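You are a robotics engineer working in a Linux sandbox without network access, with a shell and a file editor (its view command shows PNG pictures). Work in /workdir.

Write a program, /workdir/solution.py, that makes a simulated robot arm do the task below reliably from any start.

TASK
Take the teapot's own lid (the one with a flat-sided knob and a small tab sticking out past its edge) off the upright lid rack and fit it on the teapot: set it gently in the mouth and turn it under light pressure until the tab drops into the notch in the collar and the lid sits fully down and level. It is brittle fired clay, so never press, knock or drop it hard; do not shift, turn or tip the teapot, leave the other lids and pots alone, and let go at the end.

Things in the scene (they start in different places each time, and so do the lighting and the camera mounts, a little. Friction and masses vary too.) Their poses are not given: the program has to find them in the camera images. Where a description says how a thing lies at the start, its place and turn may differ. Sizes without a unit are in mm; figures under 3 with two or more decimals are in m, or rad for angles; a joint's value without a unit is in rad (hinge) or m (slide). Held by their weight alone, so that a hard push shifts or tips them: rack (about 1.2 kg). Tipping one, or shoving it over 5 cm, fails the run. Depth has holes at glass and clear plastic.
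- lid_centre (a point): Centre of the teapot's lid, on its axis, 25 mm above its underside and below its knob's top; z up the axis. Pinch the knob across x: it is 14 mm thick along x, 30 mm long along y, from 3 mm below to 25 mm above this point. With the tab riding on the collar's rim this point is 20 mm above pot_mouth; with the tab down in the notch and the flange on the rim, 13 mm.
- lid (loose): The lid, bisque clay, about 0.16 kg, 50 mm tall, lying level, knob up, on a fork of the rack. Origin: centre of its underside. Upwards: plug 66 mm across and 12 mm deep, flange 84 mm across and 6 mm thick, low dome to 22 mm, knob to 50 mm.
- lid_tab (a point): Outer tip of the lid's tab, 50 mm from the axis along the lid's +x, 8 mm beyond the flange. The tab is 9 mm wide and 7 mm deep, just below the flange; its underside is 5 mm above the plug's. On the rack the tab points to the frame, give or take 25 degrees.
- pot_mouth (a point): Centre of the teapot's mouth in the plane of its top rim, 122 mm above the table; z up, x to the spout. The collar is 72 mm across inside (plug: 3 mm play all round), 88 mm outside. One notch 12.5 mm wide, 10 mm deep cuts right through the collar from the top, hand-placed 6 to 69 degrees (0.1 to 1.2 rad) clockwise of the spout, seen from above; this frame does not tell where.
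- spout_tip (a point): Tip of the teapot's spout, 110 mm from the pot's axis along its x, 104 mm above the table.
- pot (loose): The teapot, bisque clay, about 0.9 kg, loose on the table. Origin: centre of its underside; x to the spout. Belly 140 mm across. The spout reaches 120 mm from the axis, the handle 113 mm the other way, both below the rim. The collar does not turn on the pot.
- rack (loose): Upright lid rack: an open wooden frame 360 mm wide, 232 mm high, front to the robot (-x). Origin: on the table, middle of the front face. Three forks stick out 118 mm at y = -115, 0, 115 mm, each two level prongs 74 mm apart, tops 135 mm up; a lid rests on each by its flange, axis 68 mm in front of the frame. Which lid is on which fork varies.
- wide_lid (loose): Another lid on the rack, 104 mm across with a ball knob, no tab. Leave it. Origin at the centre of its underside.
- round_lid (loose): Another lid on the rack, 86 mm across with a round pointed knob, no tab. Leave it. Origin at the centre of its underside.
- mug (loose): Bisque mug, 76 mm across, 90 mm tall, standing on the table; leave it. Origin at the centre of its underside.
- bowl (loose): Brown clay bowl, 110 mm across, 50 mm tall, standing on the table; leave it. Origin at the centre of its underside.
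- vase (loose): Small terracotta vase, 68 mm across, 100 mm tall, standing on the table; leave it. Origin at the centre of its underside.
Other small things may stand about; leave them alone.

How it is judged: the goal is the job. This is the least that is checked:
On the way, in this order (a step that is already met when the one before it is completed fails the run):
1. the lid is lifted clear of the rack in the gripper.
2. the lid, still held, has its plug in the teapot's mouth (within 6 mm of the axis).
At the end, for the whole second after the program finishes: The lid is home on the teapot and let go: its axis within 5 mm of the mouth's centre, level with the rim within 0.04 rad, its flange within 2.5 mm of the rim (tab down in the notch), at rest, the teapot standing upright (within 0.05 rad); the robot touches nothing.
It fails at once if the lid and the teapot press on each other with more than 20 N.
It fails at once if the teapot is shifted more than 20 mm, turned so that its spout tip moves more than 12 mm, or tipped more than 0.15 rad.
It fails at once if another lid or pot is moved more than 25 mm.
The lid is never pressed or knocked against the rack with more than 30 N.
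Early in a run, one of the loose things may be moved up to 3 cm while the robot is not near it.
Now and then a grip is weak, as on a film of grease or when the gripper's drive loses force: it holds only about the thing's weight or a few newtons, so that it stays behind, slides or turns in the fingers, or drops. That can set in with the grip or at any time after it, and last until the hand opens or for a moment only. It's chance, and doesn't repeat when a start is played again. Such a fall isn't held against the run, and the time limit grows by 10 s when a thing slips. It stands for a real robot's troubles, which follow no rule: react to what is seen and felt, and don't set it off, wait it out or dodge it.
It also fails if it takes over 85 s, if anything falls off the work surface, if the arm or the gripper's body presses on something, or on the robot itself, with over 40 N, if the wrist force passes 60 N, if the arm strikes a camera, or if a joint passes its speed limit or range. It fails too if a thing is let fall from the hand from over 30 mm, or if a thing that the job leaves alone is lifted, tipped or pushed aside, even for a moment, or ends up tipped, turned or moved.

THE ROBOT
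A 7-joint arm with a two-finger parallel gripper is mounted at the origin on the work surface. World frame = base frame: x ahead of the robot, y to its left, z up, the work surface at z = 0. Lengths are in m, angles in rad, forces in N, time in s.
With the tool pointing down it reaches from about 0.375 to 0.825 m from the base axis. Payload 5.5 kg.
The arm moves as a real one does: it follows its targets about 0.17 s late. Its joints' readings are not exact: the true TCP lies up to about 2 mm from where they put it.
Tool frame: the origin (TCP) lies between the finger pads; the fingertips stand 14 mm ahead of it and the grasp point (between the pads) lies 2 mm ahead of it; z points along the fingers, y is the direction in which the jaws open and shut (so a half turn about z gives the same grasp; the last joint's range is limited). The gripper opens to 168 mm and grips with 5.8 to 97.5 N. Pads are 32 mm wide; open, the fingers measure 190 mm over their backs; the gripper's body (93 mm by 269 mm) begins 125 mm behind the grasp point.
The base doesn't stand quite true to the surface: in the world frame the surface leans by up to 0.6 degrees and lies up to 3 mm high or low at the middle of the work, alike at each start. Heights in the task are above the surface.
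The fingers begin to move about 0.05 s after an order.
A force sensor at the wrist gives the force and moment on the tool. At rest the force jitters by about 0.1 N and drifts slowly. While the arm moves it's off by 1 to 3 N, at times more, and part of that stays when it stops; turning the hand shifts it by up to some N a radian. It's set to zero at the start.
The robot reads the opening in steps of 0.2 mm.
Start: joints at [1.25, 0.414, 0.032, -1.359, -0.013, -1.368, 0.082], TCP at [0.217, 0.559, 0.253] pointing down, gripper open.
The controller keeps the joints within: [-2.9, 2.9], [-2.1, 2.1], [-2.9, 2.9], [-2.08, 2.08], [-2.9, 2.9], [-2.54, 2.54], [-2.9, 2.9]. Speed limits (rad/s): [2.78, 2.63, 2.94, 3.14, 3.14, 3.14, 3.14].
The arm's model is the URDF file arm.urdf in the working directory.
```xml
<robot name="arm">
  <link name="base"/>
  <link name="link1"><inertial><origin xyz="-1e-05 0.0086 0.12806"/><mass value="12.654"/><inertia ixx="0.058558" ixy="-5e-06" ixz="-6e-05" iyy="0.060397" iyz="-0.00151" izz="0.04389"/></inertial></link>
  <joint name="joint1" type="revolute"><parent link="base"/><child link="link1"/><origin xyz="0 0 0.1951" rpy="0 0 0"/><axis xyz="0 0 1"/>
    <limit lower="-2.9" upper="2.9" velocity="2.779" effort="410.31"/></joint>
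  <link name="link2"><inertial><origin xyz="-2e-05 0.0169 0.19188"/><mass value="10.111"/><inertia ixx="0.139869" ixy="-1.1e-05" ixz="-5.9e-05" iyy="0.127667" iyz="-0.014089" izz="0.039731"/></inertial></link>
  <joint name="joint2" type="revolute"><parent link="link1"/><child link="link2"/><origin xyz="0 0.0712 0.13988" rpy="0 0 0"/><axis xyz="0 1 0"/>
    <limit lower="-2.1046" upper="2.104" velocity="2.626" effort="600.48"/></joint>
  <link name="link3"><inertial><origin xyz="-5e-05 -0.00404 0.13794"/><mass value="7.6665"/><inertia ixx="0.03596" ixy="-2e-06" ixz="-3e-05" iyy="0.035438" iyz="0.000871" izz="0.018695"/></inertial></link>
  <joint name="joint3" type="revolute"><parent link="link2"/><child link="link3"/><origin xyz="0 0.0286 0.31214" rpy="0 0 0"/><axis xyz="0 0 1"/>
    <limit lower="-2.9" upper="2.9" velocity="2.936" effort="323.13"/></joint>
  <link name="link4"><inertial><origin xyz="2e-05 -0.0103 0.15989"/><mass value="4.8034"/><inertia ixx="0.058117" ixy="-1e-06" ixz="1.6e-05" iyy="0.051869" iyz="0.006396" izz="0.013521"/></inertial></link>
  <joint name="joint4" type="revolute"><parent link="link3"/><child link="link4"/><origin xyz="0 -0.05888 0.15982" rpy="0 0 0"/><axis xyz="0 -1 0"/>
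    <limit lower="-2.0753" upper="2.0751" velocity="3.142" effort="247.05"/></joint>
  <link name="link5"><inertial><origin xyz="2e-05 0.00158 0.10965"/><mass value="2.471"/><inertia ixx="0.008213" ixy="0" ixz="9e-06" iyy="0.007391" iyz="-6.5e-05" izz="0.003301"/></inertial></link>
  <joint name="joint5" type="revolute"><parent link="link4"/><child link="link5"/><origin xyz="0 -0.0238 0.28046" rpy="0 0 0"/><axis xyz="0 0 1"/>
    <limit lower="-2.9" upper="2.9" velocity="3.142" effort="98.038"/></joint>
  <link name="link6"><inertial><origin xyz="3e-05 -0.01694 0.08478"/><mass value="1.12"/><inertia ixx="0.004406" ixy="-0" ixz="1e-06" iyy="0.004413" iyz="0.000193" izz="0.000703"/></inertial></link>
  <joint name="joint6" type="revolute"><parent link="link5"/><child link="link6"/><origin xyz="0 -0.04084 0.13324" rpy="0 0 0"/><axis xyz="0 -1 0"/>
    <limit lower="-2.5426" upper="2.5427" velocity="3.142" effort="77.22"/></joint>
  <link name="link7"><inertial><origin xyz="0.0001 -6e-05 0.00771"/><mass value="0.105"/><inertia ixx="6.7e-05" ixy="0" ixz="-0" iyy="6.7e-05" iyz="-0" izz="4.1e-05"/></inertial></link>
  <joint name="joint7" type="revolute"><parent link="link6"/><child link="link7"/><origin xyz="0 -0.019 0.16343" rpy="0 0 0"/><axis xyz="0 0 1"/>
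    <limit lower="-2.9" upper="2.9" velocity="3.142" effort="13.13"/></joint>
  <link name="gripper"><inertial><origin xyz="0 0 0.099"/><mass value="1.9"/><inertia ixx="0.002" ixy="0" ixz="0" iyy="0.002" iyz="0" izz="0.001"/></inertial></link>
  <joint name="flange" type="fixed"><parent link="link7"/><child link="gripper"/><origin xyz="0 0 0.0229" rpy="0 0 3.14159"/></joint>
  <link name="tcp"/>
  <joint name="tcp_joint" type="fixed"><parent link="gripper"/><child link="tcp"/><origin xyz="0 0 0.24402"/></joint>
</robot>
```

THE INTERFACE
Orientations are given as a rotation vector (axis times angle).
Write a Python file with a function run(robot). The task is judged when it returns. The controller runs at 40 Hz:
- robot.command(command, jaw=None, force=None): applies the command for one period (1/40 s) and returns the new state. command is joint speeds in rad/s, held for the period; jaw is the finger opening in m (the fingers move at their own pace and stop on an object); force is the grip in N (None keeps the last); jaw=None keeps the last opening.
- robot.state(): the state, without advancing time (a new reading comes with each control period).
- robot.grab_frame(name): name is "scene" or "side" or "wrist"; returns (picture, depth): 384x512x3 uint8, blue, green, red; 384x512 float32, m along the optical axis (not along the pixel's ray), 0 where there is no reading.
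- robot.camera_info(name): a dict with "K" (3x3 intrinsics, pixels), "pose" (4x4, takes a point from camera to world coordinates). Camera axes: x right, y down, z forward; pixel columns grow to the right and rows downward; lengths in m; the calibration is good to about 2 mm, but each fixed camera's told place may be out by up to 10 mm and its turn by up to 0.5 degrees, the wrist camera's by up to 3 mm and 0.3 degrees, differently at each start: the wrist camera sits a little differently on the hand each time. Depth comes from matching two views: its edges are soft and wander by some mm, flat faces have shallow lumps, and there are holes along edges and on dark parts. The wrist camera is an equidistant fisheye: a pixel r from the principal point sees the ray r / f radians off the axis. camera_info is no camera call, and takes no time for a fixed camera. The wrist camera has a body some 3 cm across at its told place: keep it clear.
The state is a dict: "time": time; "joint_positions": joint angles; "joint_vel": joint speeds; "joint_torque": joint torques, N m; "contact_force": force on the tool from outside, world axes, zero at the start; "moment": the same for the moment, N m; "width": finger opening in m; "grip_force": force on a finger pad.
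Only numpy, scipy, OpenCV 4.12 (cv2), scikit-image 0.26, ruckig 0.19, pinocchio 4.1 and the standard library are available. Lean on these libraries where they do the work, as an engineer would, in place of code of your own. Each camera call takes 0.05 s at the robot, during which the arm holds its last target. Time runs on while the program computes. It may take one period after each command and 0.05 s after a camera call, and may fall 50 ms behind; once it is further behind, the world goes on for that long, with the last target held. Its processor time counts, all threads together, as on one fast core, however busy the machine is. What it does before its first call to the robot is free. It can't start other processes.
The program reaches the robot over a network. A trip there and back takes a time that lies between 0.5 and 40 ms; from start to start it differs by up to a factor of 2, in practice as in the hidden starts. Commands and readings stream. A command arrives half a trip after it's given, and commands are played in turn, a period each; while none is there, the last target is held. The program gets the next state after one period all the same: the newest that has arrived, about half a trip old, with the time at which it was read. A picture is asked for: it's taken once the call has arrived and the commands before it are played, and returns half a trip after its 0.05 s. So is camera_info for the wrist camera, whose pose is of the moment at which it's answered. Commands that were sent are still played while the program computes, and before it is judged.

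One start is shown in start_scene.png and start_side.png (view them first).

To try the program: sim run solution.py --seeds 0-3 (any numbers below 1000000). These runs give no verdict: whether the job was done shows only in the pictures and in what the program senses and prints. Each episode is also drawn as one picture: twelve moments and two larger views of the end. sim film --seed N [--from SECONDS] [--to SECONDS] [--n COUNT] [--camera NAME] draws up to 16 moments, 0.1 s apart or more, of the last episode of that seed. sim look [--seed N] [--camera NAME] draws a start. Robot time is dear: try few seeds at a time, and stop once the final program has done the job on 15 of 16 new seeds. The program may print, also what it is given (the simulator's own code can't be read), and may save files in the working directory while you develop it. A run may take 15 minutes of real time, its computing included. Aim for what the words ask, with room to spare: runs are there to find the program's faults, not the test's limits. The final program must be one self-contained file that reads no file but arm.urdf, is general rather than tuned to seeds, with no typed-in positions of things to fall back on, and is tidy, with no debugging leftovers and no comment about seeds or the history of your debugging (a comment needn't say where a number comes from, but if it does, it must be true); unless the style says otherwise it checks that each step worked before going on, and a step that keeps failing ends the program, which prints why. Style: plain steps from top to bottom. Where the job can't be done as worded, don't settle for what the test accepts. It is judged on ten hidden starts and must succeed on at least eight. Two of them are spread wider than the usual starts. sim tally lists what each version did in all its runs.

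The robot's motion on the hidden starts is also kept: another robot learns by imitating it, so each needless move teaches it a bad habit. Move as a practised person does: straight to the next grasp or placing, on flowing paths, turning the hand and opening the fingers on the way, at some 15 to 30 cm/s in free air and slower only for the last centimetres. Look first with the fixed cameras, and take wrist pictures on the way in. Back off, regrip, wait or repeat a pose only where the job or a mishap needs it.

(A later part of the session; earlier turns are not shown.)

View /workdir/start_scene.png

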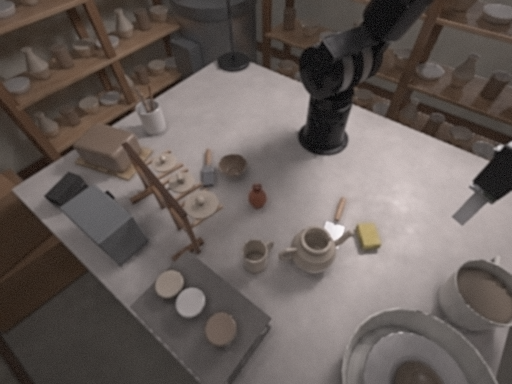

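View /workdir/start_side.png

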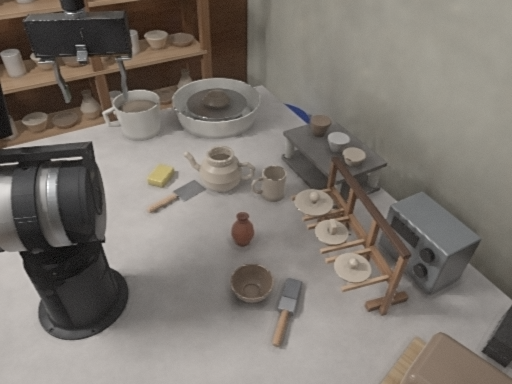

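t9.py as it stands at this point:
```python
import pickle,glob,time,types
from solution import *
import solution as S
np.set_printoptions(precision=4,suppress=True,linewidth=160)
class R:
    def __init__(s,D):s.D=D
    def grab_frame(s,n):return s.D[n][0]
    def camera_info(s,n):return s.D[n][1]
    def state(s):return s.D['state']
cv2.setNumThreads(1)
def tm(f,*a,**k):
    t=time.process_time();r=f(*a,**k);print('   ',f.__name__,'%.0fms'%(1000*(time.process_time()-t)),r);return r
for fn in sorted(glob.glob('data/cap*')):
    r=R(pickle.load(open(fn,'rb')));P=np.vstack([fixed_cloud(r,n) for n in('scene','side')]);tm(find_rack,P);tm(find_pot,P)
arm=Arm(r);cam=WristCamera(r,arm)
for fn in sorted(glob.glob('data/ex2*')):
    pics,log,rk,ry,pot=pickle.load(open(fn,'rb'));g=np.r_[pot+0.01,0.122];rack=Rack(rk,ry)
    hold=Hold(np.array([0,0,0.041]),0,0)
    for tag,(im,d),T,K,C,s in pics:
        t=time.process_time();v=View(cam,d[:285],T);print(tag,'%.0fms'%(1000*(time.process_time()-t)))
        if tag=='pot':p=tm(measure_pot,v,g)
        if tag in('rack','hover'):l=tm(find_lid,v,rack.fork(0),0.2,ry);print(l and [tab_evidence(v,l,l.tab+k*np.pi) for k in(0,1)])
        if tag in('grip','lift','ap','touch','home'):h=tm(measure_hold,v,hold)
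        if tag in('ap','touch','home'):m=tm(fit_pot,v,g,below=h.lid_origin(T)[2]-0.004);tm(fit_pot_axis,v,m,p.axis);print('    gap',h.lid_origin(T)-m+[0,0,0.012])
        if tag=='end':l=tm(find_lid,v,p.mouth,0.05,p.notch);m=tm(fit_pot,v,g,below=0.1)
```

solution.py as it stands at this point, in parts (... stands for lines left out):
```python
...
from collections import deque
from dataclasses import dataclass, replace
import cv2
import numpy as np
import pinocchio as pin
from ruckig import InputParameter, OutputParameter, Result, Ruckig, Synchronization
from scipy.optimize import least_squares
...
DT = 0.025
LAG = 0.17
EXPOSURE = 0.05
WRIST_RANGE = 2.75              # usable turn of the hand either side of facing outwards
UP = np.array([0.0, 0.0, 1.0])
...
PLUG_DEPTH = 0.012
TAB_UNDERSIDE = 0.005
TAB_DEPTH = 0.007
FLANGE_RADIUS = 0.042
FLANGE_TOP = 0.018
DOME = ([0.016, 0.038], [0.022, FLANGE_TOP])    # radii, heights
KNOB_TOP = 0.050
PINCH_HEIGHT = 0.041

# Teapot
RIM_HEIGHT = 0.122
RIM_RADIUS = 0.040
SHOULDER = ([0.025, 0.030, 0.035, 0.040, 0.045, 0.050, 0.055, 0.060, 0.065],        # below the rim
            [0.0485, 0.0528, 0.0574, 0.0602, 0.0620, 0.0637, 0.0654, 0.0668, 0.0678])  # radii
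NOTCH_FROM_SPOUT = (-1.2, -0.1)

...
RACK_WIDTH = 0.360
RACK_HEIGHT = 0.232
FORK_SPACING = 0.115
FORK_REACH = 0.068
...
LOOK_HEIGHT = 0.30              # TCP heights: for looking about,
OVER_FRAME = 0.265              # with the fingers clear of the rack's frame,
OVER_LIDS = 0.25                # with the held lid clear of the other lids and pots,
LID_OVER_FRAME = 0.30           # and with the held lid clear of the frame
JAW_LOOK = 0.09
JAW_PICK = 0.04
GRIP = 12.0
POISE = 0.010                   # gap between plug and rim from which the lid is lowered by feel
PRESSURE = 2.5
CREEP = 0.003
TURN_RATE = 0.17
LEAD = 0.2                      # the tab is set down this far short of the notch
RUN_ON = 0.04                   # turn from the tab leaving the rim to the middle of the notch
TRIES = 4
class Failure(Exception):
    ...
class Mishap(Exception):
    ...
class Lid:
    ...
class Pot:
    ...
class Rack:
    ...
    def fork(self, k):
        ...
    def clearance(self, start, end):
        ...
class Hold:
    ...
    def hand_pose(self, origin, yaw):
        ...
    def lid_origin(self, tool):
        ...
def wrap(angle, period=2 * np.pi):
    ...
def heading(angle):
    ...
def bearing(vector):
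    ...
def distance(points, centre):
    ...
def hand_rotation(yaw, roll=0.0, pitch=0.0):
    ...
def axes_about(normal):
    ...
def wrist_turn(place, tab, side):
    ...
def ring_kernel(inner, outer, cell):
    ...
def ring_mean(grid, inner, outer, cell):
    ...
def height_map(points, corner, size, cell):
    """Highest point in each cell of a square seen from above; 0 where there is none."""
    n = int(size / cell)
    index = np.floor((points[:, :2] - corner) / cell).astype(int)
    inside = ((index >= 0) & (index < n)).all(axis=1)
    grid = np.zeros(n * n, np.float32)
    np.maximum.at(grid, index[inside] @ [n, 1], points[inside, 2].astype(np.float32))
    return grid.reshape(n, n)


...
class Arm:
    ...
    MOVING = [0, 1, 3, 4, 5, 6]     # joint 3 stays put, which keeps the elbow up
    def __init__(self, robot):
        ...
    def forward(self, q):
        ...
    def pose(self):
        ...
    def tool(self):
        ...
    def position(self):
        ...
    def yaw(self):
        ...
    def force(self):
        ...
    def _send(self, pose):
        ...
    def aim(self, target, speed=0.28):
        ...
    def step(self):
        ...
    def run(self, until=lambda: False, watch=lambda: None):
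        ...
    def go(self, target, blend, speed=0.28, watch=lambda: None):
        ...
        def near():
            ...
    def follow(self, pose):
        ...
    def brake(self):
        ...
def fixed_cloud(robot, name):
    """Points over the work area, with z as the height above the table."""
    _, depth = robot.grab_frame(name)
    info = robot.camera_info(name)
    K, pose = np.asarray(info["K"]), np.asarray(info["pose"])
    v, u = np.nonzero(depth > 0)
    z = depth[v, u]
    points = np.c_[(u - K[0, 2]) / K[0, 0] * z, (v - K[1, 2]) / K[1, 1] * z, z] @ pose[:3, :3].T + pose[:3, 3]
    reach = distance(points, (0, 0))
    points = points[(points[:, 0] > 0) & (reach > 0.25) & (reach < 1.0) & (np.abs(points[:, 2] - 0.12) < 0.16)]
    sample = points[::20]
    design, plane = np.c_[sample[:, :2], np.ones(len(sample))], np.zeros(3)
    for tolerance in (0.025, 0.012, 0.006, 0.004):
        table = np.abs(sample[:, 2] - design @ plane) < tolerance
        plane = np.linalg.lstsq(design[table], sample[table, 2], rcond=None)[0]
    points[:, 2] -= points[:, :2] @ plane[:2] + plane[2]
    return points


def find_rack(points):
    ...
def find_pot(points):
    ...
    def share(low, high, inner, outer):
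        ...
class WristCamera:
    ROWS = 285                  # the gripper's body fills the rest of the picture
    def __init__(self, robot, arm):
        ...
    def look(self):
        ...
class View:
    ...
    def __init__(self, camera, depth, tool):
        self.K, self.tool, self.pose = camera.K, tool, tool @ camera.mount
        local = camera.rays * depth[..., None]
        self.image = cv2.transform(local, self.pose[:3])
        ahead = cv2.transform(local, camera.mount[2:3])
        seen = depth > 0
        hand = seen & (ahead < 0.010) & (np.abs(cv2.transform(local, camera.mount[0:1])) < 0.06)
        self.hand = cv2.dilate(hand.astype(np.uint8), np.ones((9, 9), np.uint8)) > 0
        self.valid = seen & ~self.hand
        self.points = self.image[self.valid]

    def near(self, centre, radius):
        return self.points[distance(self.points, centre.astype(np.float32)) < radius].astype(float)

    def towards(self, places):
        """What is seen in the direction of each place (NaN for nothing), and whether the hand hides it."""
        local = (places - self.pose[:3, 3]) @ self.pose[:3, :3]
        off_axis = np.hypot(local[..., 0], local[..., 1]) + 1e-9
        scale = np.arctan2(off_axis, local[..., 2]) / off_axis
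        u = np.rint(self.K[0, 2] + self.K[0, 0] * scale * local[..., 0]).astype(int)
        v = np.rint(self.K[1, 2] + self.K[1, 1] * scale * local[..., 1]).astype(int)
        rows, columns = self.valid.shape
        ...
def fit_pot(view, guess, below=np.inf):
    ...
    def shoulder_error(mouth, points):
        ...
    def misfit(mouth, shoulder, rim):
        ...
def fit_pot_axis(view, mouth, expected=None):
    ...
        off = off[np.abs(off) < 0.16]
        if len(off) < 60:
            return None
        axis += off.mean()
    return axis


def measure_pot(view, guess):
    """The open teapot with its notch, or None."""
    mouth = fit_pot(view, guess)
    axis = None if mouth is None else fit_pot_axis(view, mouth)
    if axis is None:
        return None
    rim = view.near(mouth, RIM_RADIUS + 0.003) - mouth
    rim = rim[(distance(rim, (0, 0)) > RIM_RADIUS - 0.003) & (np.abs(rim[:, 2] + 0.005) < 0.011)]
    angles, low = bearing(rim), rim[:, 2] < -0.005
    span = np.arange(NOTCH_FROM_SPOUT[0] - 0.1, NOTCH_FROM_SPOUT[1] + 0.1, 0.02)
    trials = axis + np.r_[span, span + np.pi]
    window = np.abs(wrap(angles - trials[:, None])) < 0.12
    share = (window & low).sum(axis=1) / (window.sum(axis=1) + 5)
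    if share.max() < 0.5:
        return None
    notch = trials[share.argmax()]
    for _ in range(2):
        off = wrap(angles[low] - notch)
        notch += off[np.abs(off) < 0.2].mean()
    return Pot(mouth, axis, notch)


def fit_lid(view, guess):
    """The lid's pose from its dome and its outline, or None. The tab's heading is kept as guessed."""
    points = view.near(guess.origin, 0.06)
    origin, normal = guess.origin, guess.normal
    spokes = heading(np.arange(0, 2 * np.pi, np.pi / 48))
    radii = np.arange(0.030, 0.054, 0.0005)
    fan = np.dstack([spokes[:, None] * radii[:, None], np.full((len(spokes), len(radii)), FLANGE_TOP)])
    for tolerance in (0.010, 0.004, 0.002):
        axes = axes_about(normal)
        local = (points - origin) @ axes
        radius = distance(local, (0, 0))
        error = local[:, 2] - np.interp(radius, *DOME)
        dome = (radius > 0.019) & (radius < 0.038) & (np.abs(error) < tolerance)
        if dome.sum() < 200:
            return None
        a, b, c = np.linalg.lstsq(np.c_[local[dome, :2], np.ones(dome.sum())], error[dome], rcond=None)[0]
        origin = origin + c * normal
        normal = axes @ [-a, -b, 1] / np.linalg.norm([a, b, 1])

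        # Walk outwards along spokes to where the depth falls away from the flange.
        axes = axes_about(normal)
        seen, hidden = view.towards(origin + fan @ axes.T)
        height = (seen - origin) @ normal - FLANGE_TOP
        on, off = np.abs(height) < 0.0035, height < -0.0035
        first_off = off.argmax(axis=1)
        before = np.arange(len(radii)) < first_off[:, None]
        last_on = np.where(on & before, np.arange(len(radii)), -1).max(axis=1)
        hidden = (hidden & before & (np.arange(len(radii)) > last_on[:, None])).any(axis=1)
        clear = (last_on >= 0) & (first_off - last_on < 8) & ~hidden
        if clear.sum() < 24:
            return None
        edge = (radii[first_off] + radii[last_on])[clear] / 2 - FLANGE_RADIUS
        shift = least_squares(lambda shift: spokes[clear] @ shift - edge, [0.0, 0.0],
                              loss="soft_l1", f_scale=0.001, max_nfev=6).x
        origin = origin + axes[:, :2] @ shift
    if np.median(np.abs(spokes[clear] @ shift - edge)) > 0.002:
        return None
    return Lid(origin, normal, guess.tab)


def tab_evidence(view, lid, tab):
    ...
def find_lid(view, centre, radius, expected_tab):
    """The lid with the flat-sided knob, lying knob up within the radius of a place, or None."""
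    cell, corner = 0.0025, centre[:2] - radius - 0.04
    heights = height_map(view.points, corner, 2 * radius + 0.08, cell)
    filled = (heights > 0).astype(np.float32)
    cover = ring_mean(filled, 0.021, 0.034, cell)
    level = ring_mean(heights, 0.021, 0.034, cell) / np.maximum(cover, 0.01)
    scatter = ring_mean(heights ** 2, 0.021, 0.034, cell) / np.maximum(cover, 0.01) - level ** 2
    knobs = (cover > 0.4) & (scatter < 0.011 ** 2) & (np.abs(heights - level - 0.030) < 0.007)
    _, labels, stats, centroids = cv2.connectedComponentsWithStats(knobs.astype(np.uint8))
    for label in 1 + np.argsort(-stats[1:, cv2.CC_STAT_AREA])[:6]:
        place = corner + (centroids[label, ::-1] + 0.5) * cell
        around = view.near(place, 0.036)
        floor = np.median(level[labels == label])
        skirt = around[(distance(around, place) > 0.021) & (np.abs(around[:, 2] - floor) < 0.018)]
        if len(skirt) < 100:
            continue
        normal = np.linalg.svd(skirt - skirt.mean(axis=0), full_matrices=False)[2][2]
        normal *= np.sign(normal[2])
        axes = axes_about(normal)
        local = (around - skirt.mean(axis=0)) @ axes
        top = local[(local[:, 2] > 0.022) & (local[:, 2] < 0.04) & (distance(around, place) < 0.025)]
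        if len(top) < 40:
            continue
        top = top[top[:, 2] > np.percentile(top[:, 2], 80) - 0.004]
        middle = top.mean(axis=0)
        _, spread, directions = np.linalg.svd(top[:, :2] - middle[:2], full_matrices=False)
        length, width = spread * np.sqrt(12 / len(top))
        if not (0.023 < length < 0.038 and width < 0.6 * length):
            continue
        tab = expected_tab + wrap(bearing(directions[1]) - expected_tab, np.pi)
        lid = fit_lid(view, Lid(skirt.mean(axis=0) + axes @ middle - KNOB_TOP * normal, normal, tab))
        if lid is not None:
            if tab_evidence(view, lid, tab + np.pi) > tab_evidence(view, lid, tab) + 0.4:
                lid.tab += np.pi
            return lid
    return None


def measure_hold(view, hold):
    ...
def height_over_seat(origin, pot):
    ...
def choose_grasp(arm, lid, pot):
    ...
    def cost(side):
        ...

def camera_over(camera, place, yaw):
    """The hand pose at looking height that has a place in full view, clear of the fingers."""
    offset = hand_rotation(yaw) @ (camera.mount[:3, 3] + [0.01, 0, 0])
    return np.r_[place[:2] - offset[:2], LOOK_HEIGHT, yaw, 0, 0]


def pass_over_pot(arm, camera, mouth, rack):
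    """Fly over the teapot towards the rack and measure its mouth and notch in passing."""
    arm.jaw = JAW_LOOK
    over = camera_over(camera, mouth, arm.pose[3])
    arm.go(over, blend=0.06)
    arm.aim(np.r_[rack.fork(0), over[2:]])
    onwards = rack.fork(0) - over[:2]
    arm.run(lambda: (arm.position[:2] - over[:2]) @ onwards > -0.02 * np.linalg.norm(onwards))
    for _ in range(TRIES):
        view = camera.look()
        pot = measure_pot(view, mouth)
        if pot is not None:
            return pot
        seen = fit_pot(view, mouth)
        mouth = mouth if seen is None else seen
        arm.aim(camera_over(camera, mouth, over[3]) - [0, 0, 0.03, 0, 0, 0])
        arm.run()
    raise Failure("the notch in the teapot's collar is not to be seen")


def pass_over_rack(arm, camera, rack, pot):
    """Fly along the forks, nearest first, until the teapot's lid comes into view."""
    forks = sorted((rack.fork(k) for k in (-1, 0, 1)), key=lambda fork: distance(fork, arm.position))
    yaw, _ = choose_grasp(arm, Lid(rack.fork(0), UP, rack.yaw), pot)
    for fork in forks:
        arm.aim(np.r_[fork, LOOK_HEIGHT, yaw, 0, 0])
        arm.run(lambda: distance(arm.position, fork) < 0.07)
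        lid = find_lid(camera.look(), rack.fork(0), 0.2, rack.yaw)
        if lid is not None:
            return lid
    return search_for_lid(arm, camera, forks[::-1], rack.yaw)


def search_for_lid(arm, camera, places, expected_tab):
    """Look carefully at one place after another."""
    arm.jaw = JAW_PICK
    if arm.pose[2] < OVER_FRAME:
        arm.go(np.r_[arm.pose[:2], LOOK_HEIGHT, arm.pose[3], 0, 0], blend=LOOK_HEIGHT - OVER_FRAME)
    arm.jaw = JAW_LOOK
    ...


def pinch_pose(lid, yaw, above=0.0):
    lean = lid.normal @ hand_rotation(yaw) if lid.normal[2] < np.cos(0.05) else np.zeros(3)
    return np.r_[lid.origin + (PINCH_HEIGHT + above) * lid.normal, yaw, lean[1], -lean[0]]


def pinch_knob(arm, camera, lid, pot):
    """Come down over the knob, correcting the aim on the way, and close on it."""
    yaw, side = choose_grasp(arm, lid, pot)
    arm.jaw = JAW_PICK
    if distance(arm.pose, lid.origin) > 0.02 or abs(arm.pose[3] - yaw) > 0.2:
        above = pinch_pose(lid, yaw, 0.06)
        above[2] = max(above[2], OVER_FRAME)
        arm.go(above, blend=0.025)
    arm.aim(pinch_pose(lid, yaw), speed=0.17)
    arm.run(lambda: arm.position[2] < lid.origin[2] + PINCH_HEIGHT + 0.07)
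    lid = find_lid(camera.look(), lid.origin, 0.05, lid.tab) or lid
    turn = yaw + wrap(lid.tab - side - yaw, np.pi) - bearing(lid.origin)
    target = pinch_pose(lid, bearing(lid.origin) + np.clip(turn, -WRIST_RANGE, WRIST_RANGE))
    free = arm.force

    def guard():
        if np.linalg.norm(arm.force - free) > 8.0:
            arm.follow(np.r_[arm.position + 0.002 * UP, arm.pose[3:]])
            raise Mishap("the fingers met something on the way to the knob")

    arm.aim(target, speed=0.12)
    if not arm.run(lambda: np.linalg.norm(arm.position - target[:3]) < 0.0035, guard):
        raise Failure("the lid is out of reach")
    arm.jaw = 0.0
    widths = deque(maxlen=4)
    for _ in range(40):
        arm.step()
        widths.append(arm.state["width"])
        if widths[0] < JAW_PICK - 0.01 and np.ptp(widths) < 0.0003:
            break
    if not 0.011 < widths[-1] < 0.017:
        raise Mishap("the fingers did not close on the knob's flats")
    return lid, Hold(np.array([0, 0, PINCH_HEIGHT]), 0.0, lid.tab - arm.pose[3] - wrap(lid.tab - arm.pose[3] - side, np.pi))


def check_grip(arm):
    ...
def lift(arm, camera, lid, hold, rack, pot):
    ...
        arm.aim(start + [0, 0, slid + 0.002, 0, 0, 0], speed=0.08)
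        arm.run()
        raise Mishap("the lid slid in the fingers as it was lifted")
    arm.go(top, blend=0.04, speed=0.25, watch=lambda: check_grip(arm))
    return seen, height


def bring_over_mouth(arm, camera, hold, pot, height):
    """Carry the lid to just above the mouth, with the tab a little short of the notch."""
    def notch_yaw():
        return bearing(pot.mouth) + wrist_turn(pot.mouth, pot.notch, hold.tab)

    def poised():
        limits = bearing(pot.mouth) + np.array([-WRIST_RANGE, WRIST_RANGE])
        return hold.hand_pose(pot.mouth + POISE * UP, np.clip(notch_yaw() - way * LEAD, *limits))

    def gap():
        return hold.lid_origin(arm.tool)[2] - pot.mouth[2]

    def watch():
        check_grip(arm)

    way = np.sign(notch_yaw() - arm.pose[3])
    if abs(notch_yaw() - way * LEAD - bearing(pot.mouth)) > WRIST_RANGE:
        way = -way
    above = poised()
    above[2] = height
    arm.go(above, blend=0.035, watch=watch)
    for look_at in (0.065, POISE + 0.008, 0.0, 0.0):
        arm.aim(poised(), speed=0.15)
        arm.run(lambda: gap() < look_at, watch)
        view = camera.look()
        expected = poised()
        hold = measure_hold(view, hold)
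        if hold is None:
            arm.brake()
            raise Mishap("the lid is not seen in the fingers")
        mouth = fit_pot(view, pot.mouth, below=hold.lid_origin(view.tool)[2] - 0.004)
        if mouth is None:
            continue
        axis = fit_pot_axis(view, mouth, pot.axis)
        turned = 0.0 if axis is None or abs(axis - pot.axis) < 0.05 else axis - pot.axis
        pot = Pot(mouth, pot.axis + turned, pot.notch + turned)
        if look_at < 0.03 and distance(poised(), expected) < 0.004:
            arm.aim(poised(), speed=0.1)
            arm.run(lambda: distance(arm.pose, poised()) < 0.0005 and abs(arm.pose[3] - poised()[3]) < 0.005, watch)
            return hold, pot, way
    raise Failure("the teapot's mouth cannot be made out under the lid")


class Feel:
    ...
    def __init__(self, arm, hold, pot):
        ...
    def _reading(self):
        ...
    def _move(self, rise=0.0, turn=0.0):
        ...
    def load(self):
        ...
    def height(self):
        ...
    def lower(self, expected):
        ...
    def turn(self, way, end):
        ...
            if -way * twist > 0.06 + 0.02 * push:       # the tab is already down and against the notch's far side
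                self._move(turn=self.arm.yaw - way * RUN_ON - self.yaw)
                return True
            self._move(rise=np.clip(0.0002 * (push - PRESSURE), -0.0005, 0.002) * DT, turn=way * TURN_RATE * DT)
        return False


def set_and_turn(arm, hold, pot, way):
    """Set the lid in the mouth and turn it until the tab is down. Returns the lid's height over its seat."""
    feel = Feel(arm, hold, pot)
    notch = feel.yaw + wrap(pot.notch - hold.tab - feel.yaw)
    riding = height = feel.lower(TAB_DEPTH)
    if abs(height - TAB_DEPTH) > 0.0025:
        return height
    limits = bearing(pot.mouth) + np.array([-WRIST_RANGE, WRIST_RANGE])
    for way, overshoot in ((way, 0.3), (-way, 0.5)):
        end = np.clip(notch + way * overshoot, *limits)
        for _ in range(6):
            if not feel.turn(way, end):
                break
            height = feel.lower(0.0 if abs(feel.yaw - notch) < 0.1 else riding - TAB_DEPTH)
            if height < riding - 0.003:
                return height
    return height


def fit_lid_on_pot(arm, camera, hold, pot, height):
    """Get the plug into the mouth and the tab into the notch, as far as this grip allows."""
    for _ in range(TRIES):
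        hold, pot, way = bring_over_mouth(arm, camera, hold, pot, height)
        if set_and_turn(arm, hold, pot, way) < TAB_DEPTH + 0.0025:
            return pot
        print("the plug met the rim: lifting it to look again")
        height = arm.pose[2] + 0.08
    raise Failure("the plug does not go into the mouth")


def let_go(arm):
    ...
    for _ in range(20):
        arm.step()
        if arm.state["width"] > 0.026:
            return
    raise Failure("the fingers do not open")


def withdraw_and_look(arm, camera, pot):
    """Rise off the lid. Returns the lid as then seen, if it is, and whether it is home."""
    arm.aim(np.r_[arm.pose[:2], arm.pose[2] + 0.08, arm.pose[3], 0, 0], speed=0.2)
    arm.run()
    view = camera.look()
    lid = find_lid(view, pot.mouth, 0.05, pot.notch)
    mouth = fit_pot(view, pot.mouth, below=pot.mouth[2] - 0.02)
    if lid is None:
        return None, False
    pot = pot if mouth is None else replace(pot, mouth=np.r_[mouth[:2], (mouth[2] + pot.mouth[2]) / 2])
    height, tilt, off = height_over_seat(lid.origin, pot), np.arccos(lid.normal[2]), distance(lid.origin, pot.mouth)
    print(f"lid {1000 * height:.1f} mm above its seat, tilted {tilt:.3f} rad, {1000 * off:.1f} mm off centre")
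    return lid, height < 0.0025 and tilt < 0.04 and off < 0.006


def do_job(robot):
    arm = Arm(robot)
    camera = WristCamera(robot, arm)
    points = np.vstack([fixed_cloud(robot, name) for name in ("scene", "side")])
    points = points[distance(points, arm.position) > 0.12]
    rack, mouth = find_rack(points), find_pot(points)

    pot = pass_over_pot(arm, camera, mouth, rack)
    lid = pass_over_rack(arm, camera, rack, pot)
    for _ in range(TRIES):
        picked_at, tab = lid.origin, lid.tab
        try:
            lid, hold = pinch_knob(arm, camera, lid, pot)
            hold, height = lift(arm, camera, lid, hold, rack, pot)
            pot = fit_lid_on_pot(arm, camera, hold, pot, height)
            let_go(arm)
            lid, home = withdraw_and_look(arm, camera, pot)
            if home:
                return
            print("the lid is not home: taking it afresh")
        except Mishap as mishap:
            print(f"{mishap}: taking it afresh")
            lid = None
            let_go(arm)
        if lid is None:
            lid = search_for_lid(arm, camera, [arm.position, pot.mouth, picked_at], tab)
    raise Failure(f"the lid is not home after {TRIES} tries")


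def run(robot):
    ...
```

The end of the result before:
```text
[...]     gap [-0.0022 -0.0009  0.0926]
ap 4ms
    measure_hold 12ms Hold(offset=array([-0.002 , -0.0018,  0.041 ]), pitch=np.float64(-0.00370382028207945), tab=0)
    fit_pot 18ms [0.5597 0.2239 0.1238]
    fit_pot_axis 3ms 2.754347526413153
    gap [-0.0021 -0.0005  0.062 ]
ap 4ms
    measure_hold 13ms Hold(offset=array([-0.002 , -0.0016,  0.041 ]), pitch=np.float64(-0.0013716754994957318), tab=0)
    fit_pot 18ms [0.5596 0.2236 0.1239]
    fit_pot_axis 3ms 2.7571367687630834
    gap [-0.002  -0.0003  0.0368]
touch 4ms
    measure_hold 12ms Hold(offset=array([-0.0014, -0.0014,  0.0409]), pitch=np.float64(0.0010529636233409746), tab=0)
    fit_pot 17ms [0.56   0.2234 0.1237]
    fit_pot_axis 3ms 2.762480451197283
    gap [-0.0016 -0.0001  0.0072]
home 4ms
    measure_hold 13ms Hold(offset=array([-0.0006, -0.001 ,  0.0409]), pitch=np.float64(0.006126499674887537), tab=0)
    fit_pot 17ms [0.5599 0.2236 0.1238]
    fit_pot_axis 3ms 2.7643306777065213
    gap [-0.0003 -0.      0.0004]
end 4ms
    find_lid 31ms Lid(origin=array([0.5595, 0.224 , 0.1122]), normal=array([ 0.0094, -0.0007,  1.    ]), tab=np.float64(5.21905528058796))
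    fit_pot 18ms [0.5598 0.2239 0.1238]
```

```bash
cd /workdir; cat > t10.py <<'E'
exec(open('t9.py').read().split("for fn in sorted(glob.glob('data/ex2*'))")[0].replace("tm(find_rack,P);tm(find_pot,P)",""))
src=open('solution.py').read()
src=src.replace("        if not (0.023","        print('knob',place,length,width,len(top))\n        if not (0.023").replace("    if np.median(np.abs(spokes","    print('edge',clear.sum(),np.linalg.lstsq(np.c_[spokes[clear],np.ones(clear.sum())],np.clip(edge,-.003,.003))[0],np.median(np.abs(spokes[clear] @ shift - edge)))\n    if np.median(np.abs(spokes")
exec(src)
for fn in sorted(glob.glob('data/ex2*')):
    pics,log,rk,ry,pot=pickle.load(open(fn,'rb'));g=np.r_[pot+0.01,0.122];rack=Rack(rk,ry)
    hold=Hold(np.array([0,0,0.041]),0,0)
    for tag,(im,d),T,K,C,s in pics:
        v=View(cam,d[:285],T);print(tag)
        if tag in('rack','hover'):l=tm(find_lid,v,rack.fork(0),0.2,ry)
        if tag in('grip','lift','ap','touch','home'):h=measure_hold(v,hold)
E
OMP_NUM_THREADS=1 python3 t10.py
```

```text
pot
rack
knob [ 0.5026 -0.2639] 0.01799762989681123 0.014612068916878638 173
knob [ 0.5368 -0.1578] 0.0255305511319272 0.011286420080564089 210
edge 93 [ 0.0003  0.     -0.0019] 0.0023403601696044335
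knob [ 0.5741 -0.0535] 0.01302068195876304 0.011141891960056091 97
knob [ 0.4054 -0.1217] 0.04680066566976496 0.006938508830189672 45
    find_lid 61ms None
hover
knob [ 0.5374 -0.1585] 0.028293868299106996 0.012155662377328392 364
edge 72 [-0.0002  0.0002 -0.0013] 0.0017316409856186685
    find_lid 49ms Lid(origin=array([ 0.5383, -0.1578,  0.1287]), normal=array([0.0065, 0.0008, 1.    ]), tab=np.float64(-0.19257363102222758))
pre
grip
edge 56 [ 0.0007  0.0019 -0.0019] 0.001201944821291065
lift
edge 56 [ 0.0013  0.0025 -0.0023] 0.0010150258823551858
ap
edge 56 [ 0.0025 -0.0002 -0.0022] 0.0008450946916413703
ap
edge 57 [ 0.0023  0.     -0.002 ] 0.0009512867779174292
ap
edge 57 [ 0.0021 -0.0001 -0.0019] 0.0008940065270083543
ap
edge 59 [ 0.002  -0.0004 -0.0019] 0.0008195519540728352
touch
edge 57 [ 0.0021 -0.0002 -0.0017] 0.0007178562976467966
home
edge 60 [ 0.0011 -0.0004 -0.001 ] 0.0007285343201437105
end
pot
rack
knob [ 0.5947 -0.0765] 0.018463007639154386 0.016269640690887502 204
knob [ 0.5192 -0.3035] 0.02927115571616548 0.010230563996225529 183
edge 64 [-0.0013  0.0005 -0.0011] 0.000812352088216117
    find_lid 52ms Lid(origin=array([ 0.5284, -0.2973,  0.1265]), normal=array([0.0198, 0.006 , 0.9998]), tab=np.float64(-0.37554439848679944))
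hover
knob [ 0.5238 -0.2982] 0.028460789322058505 0.012054550445484691 350
edge 69 [ 0.0002  0.0002 -0.0015] 0.0012440448826317562
    find_lid 70ms Lid(origin=array([ 0.5249, -0.2973,  0.1261]), normal=array([0.0041, 0.0028, 1.    ]), tab=np.float64(-0.36975675005750275))
pre
grip
edge 57 [ 0.0012  0.0018 -0.0016] 0.001045248482210588
lift
edge 55 [ 0.0012  0.0022 -0.0019] 0.0007699660275606487
ap
edge 56 [ 0.0023  0.0011 -0.0021] 0.0007441223919270846
ap
edge 55 [ 0.0024  0.0013 -0.0021] 0.0007418733959500596
ap
edge 56 [ 0.0022  0.0009 -0.0019] 0.000707859322591121
ap
edge 57 [ 0.0018  0.0008 -0.0017] 0.0007204437268860494
touch
edge 57 [ 0.0017  0.0008 -0.0016] 0.0007355999581040422
home
edge 59 [ 0.0008  0.0002 -0.0006] 0.000322612290091429
end
```

```bash
cd /workdir; python3 - <<'E'
s=open('solution.py').read()
def rep(a,b):
    global s
    assert s.count(a)==1,a
    s=s.replace(a,b)
rep("""        shift = least_squares(lambda shift: spokes[clear] @ shift - edge, [0.0, 0.0],
                              loss="soft_l1", f_scale=0.001, max_nfev=6).x
        origin = origin + axes[:, :2] @ shift
    if np.median(np.abs(spokes[clear] @ shift - edge)) > 0.002:
        return None
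""","""        # Soft depth edges shrink the outline, so its size is fitted along with its centre.
        circle = least_squares(lambda x: np.r_[spokes[clear] @ x[:2] + x[2] - edge, 2 * (x[2] + EDGE_SHRINK)],
                               [0.0, 0.0, -EDGE_SHRINK], loss="soft_l1", f_scale=0.001, max_nfev=6)
        origin = origin + axes[:, :2] @ circle.x[:2]
    if np.median(np.abs(circle.fun)) > 0.0018 or abs(circle.x[2] + EDGE_SHRINK) > 0.003:
        return None
""")
rep("PINCH_HEIGHT = 0.041\n","PINCH_HEIGHT = 0.041\nEDGE_SHRINK = 0.0017            # how far inside the flange's true edge the depth picture puts it\n")
rep("0.023 < length < 0.038 and width < 0.6 * length","0.021 < length < 0.038 and width < 0.62 * length")
rep("""    points[:, 2] -= points[:, :2] @ plane[:2] + plane[2]
    return points
""","""    points[:, 2] -= points[:, :2] @ plane[:2] + plane[2]
    return points[points[:, 2] > 0.05]
""")
rep('"""Points over the work area, with z','"""Points standing well above the work area, with z')
rep("""    heights = height_map(view.points, corner, 2 * radius + 0.08, cell)
""","""    points = view.near(centre, radius + 0.04)
    points = points[points[:, 2] > 0.008]
    heights = height_map(points, corner, 2 * radius + 0.08, cell)
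""")
rep("around = view.near(place, 0.036)","around = points[distance(points, place) < 0.036]")
rep("""        self.points = self.image[self.valid]

    def near(self, centre, radius):
        return self.points[distance(self.points, centre.astype(np.float32)) < radius].astype(float)
""","""
    def near(self, centre, radius):
        \"\"\"The points within a radius of a place, seen from above.\"\"\"
        dx, dy = self.image[..., 0] - float(centre[0]), self.image[..., 1] - float(centre[1])
        return self.image[self.valid & (dx * dx + dy * dy < radius ** 2)].astype(float)
""")
rep("""    index = np.floor((points[:, :2] - corner) / cell).astype(int)
    inside = ((index >= 0) & (index < n)).all(axis=1)
    grid = np.zeros(n * n, np.float32)
    np.maximum.at(grid, index[inside] @ [n, 1], points[inside, 2].astype(np.float32))
""","""    i, j = np.floor((points[:, :2] - corner) / cell).astype(int).T
    inside = (i >= 0) & (i < n) & (j >= 0) & (j < n)
    grid = np.zeros(n * n, np.float32)
    np.maximum.at(grid, (i * n + j)[inside], points[inside, 2].astype(np.float32))
""")
open('solution.py','w').write(s)
E
OMP_NUM_THREADS=1 python3 t9.py | grep -v axis | head -48
cat > devtail.py <<'E'

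# ======== development harness
import pickle,os,time,traceback,functools
np.set_printoptions(precision=4,suppress=True,linewidth=200,legacy='1.25')
_REC=dict(ticks=[],views=[],fixed={},ev=[])
_G={}
class _Proxy:
    def __init__(s,r):s.r=r
    def state(s):return s.r.state()
    def camera_info(s,n):
        i=s.r.camera_info(n);_REC['fixed'][n+'_info']=i;return i
    def grab_frame(s,n):
        f=s.r.grab_frame(n)
        if n=='wrist':_G['rgb']=f[0]
        else:_REC['fixed'][n]=f
        return f
    def command(s,c,jaw=None,force=None):
        if '_fault' in globals(): jaw,force=_fault(s.r.state(),jaw,force)
        st=s.r.command(c,jaw,force);_REC['ticks'].append((st,_G['arm'].pose,_G.get('ph')));return st
def _wrap(name,show=True,owner=None):
    f=getattr(owner,name) if owner else globals()[name]
    def g(*a,**k):
        if not show:_G['ph']=name;_G['t_'+name]=_G['r'].state()['time'];_REC['ev'].append((name,round(_G['t_'+name],2)))
        r=f(*a,**k)
        if show and VERBOSE:print('  %.2f %s %s'%(_G['r'].state()['time'],name,r))
        return r
    if owner:setattr(owner,name,g)
    else:globals()[name]=g
VERBOSE=globals().get('VERBOSE',True)
for _n in('find_rack','measure_pot','find_lid','measure_hold','fit_pot'):_wrap(_n)
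for _n in('pass_over_pot','pass_over_rack','search_for_lid','pinch_knob','lift','bring_over_mouth','set_and_turn','let_go','withdraw_and_look'):_wrap(_n,False)
_wrap('lower',True,Feel);_wrap('turn',True,Feel)
_ai=Arm.__init__
def _ai2(s,r):_G['arm']=s;_ai(s,r)
Arm.__init__=_ai2
_vi=View.__init__
def _vi2(s,c,d,t):_REC['views'].append((_G['r'].state()['time'],_G.get('ph'),_G['rgb'][:285],d,t));_vi(s,c,d,t)
View.__init__=_vi2
_run=run
def run(robot):
    _G['r']=robot
    try:_run(_Proxy(robot))
    except Exception:traceback.print_exc(file=__import__('sys').stdout)
    finally:
        p=_REC['fixed']['scene_info']['pose'];n='data/r_%d.pkl'%(abs(p[0,3]*1e7)%1e4);pickle.dump(_REC,open(n,'wb'));print(n,_REC['ev'])
E
cat solution.py devtail.py > dev.py; sim run dev.py --seeds 2-3
```

```text
    find_rack 90ms Rack(centre=array([ 0.5484, -0.2927]), yaw=np.float64(-0.7071365204507671))
    find_pot 208ms [0.574 0.178 0.122]
    find_rack 97ms Rack(centre=array([ 0.5954, -0.1292]), yaw=np.float64(0.422794353981395))
    find_pot 209ms [0.578 0.29  0.122]
    find_rack 53ms Rack(centre=array([ 0.5958, -0.1786]), yaw=np.float64(-0.3103735769628644))
    find_pot 135ms [0.482 0.302 0.122]
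    find_rack 52ms Rack(centre=array([ 0.6275, -0.2087]), yaw=np.float64(-0.2964578269427314))
    find_pot 136ms [0.562 0.222 0.122]
pot 3ms
rack 3ms
    find_lid 48ms Lid(origin=array([ 0.5378, -0.1572,  0.1292]), normal=array([ 0.0077, -0.    ,  1.    ]), tab=np.float64(-0.23974857205727307))
[np.float64(0.41666666666666663), np.float64(0.0)]
hover 2ms
    find_lid 48ms Lid(origin=array([ 0.5379, -0.1578,  0.1287]), normal=array([0.0036, 0.0016, 1.    ]), tab=np.float64(-0.1925702325246198))
[np.float64(0.6944444444444444), np.float64(0.0)]
pre 2ms
grip 2ms
    measure_hold 14ms Hold(offset=array([0.0005, 0.0019, 0.0416]), pitch=np.float64(0.007236550214151194), tab=0)
lift 2ms
    measure_hold 19ms Hold(offset=array([-0.0007,  0.0016,  0.0415]), pitch=np.float64(0.0034180225659692625), tab=0)
ap 3ms
    measure_hold 14ms Hold(offset=array([-0.0003,  0.0018,  0.0416]), pitch=np.float64(0.006163206612661239), tab=0)
    fit_pot 18ms [0.4878 0.3019 0.1264]
    gap [ 0.001  -0.0024  0.1455]
ap 2ms
    measure_hold 14ms Hold(offset=array([-0.0004,  0.0018,  0.0416]), pitch=np.float64(0.005589235567463812), tab=0)
    fit_pot 18ms [0.4875 0.3013 0.1265]
    gap [ 0.002  -0.0018  0.0922]
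ap 2ms
    measure_hold 13ms Hold(offset=array([-0.0007,  0.0019,  0.0416]), pitch=np.float64(0.003355670549942032), tab=0)
    fit_pot 19ms [0.4877 0.3012 0.1264]
    gap [ 0.0012 -0.0015  0.062 ]
ap 2ms
    measure_hold 14ms Hold(offset=array([-0.0002,  0.0018,  0.0416]), pitch=np.float64(0.005345683541549213), tab=0)
    fit_pot 20ms [0.4877 0.301  0.1263]
    gap [ 0.0016 -0.0012  0.037 ]
touch 2ms
    measure_hold 14ms Hold(offset=array([0.0001, 0.0021, 0.041 ]), pitch=np.float64(0.00870428270949921), tab=0)
    fit_pot 22ms [0.4878 0.3005 0.1261]
    gap [ 0.002  -0.0012  0.0072]
home 2ms
    measure_hold 14ms Hold(offset=array([-0.0002,  0.0017,  0.0403]), pitch=np.float64(0.007063070144881397), tab=0)
    fit_pot 18ms [0.4874 0.3007 0.1261]
    gap [ 0.0019 -0.0011  0.0003]
end 3ms
    find_lid 30ms Lid(origin=array([0.4885, 0.3004, 0.1147]), normal=array([ 0.0098, -0.0017,  1.    ]), tab=np.float64(4.636295231916901))
    fit_pot 19ms [0.4873 0.3013 0.1263]
pot 2ms
seed 2: ran (15.84 s, 0.1 s of it while the program computed)
  peaks (forces smoothed over 0.04 s; joint_speed as a share of its limit): {'wrist_N': 6.08, 'joint_speed': 0.2}
  printed:
      0.17 find_rack Rack(centre=array([ 0.5478, -0.2932]), yaw=-0.7069120187555882)
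      2.58 fit_pot [0.5775 0.1683 0.1221]
      2.58 measure_pot Pot(mouth=array([0.5775, 0.1683, 0.1221]), axis=1.2401755250058741, notch=0.5988105167346335)
      3.44 find_lid None
      4.08 find_lid Lid(origin=array([ 0.4955, -0.2553,  0.1242]), normal=array([0.0006, 0.0064, 1.    ]), tab=-0.9633578760298811)
      4.98 find_lid Lid(origin=array([ 0.4947, -0.2558,  0.1246]), normal=array([0.0026, 0.0066, 1.    ]), tab=-0.956173549521637)
      6.32 measure_hold Hold(offset=array([-0.0004,  0.0016,  0.042 ]), pitch=0.0062736572241646575, tab=-1.5707963267948966)
      8.62 measure_hold Hold(offset=array([-0.0002,  0.0015,  0.0421]), pitch=0.0055635148942639314, tab=-1.5707963267948966)
      8.62 fit_pot [0.5778 0.1702 0.122 ]
      9.03 measure_hold Hold(offset=array([-0.0003,  0.0016,  0.0421]), pitch=0.0056436296178563, tab=-1.5707963267948966)
      9.03 fit_pot [0.5776 0.1699 0.1226]
      10.93 lower 0.006915987540152352
      12.21 turn True
      13.21 lower 0.00012958049109423886
      14.54 find_lid Lid(origin=array([0.5776, 0.1706, 0.1106]), normal=array([-0.0055,  0.0044,  1.    ]), tab=0.6402472146541166)
      14.54 fit_pot [0.5778 0.1705 0.1222]
    lid 0.2 mm above its seat, tilted 0.007 rad, 0.2 mm off centre
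    done: the lid is home
    data/r_5334.pkl [('pass_over_pot', 0.22), ('pass_over_rack', 2.58), ('pinch_knob', 4.08), ('lift', 5.78), ('bring_over_mouth', 6.32), ('set_and_turn', 9.03), ('let_go', 13.21), ('withdraw_and_look', 13.38)]
seed 3: ran (15.72 s, 0.17 s of it while the program computed)
  peaks (forces smoothed over 0.04 s; joint_speed as a share of its limit): {'wrist_N': 4.2, 'joint_speed': 0.53}
  printed:
      0.19 find_rack Rack(centre=array([ 0.5953, -0.1297]), yaw=0.4244706921824237)
      2.25 fit_pot [0.5743 0.2868 0.1248]
      2.25 measure_pot Pot(mouth=array([0.5743, 0.2868, 0.1248]), axis=2.9914068280149237, notch=2.8645705026772537)
      3.66 find_lid Lid(origin=array([ 0.4822, -0.0552,  0.1265]), normal=array([-0.0035,  0.0023,  1.    ]), tab=0.2760947767442139)
      4.55 find_lid Lid(origin=array([ 0.4823, -0.0568,  0.1254]), normal=array([-0.0044, -0.0048,  1.    ]), tab=0.2582233492570929)
      5.92 measure_hold Hold(offset=array([0.0004, 0.0005, 0.0408]), pitch=0.0037343857112704343, tab=1.5707963267948966)
      8.58 measure_hold Hold(offset=array([0.0004, 0.0005, 0.0409]), pitch=-5.961217169496379e-05, tab=1.5707963267948966)
      8.58 fit_pot [0.5742 0.2872 0.1236]
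      8.99 measure_hold Hold(offset=array([0.0004, 0.0005, 0.0409]), pitch=0.0032983172461811946, tab=1.5707963267948966)
      8.99 fit_pot [0.5742 0.2865 0.1254]
      10.84 lower 0.006825884560992743
      11.87 turn True
      13.04 lower -5.1803896134530736e-05
      14.38 find_lid Lid(origin=array([0.575 , 0.2877, 0.1133]), normal=array([0.0083, 0.0082, 0.9999]), tab=2.897147856840461)
      14.38 fit_pot [0.5737 0.2868 0.1252]
    lid -0.0 mm above its seat, tilted 0.012 rad, 1.6 mm off centre
    done: the lid is home
    data/r_638.pkl [('pass_over_pot', 0.24), ('pass_over_rack', 2.25), ('pinch_knob', 3.66), ('lift', 5.38), ('bring_over_mouth', 6.12), ('set_and_turn', 9.09), ('let_go', 13.04), ('withdraw_and_look', 13.22)]
seed 2 drawn, picture: /workdir/pics/film_11_2.png
seed 3 drawn, picture: /workdir/pics/film_11_3.png
2 run
```

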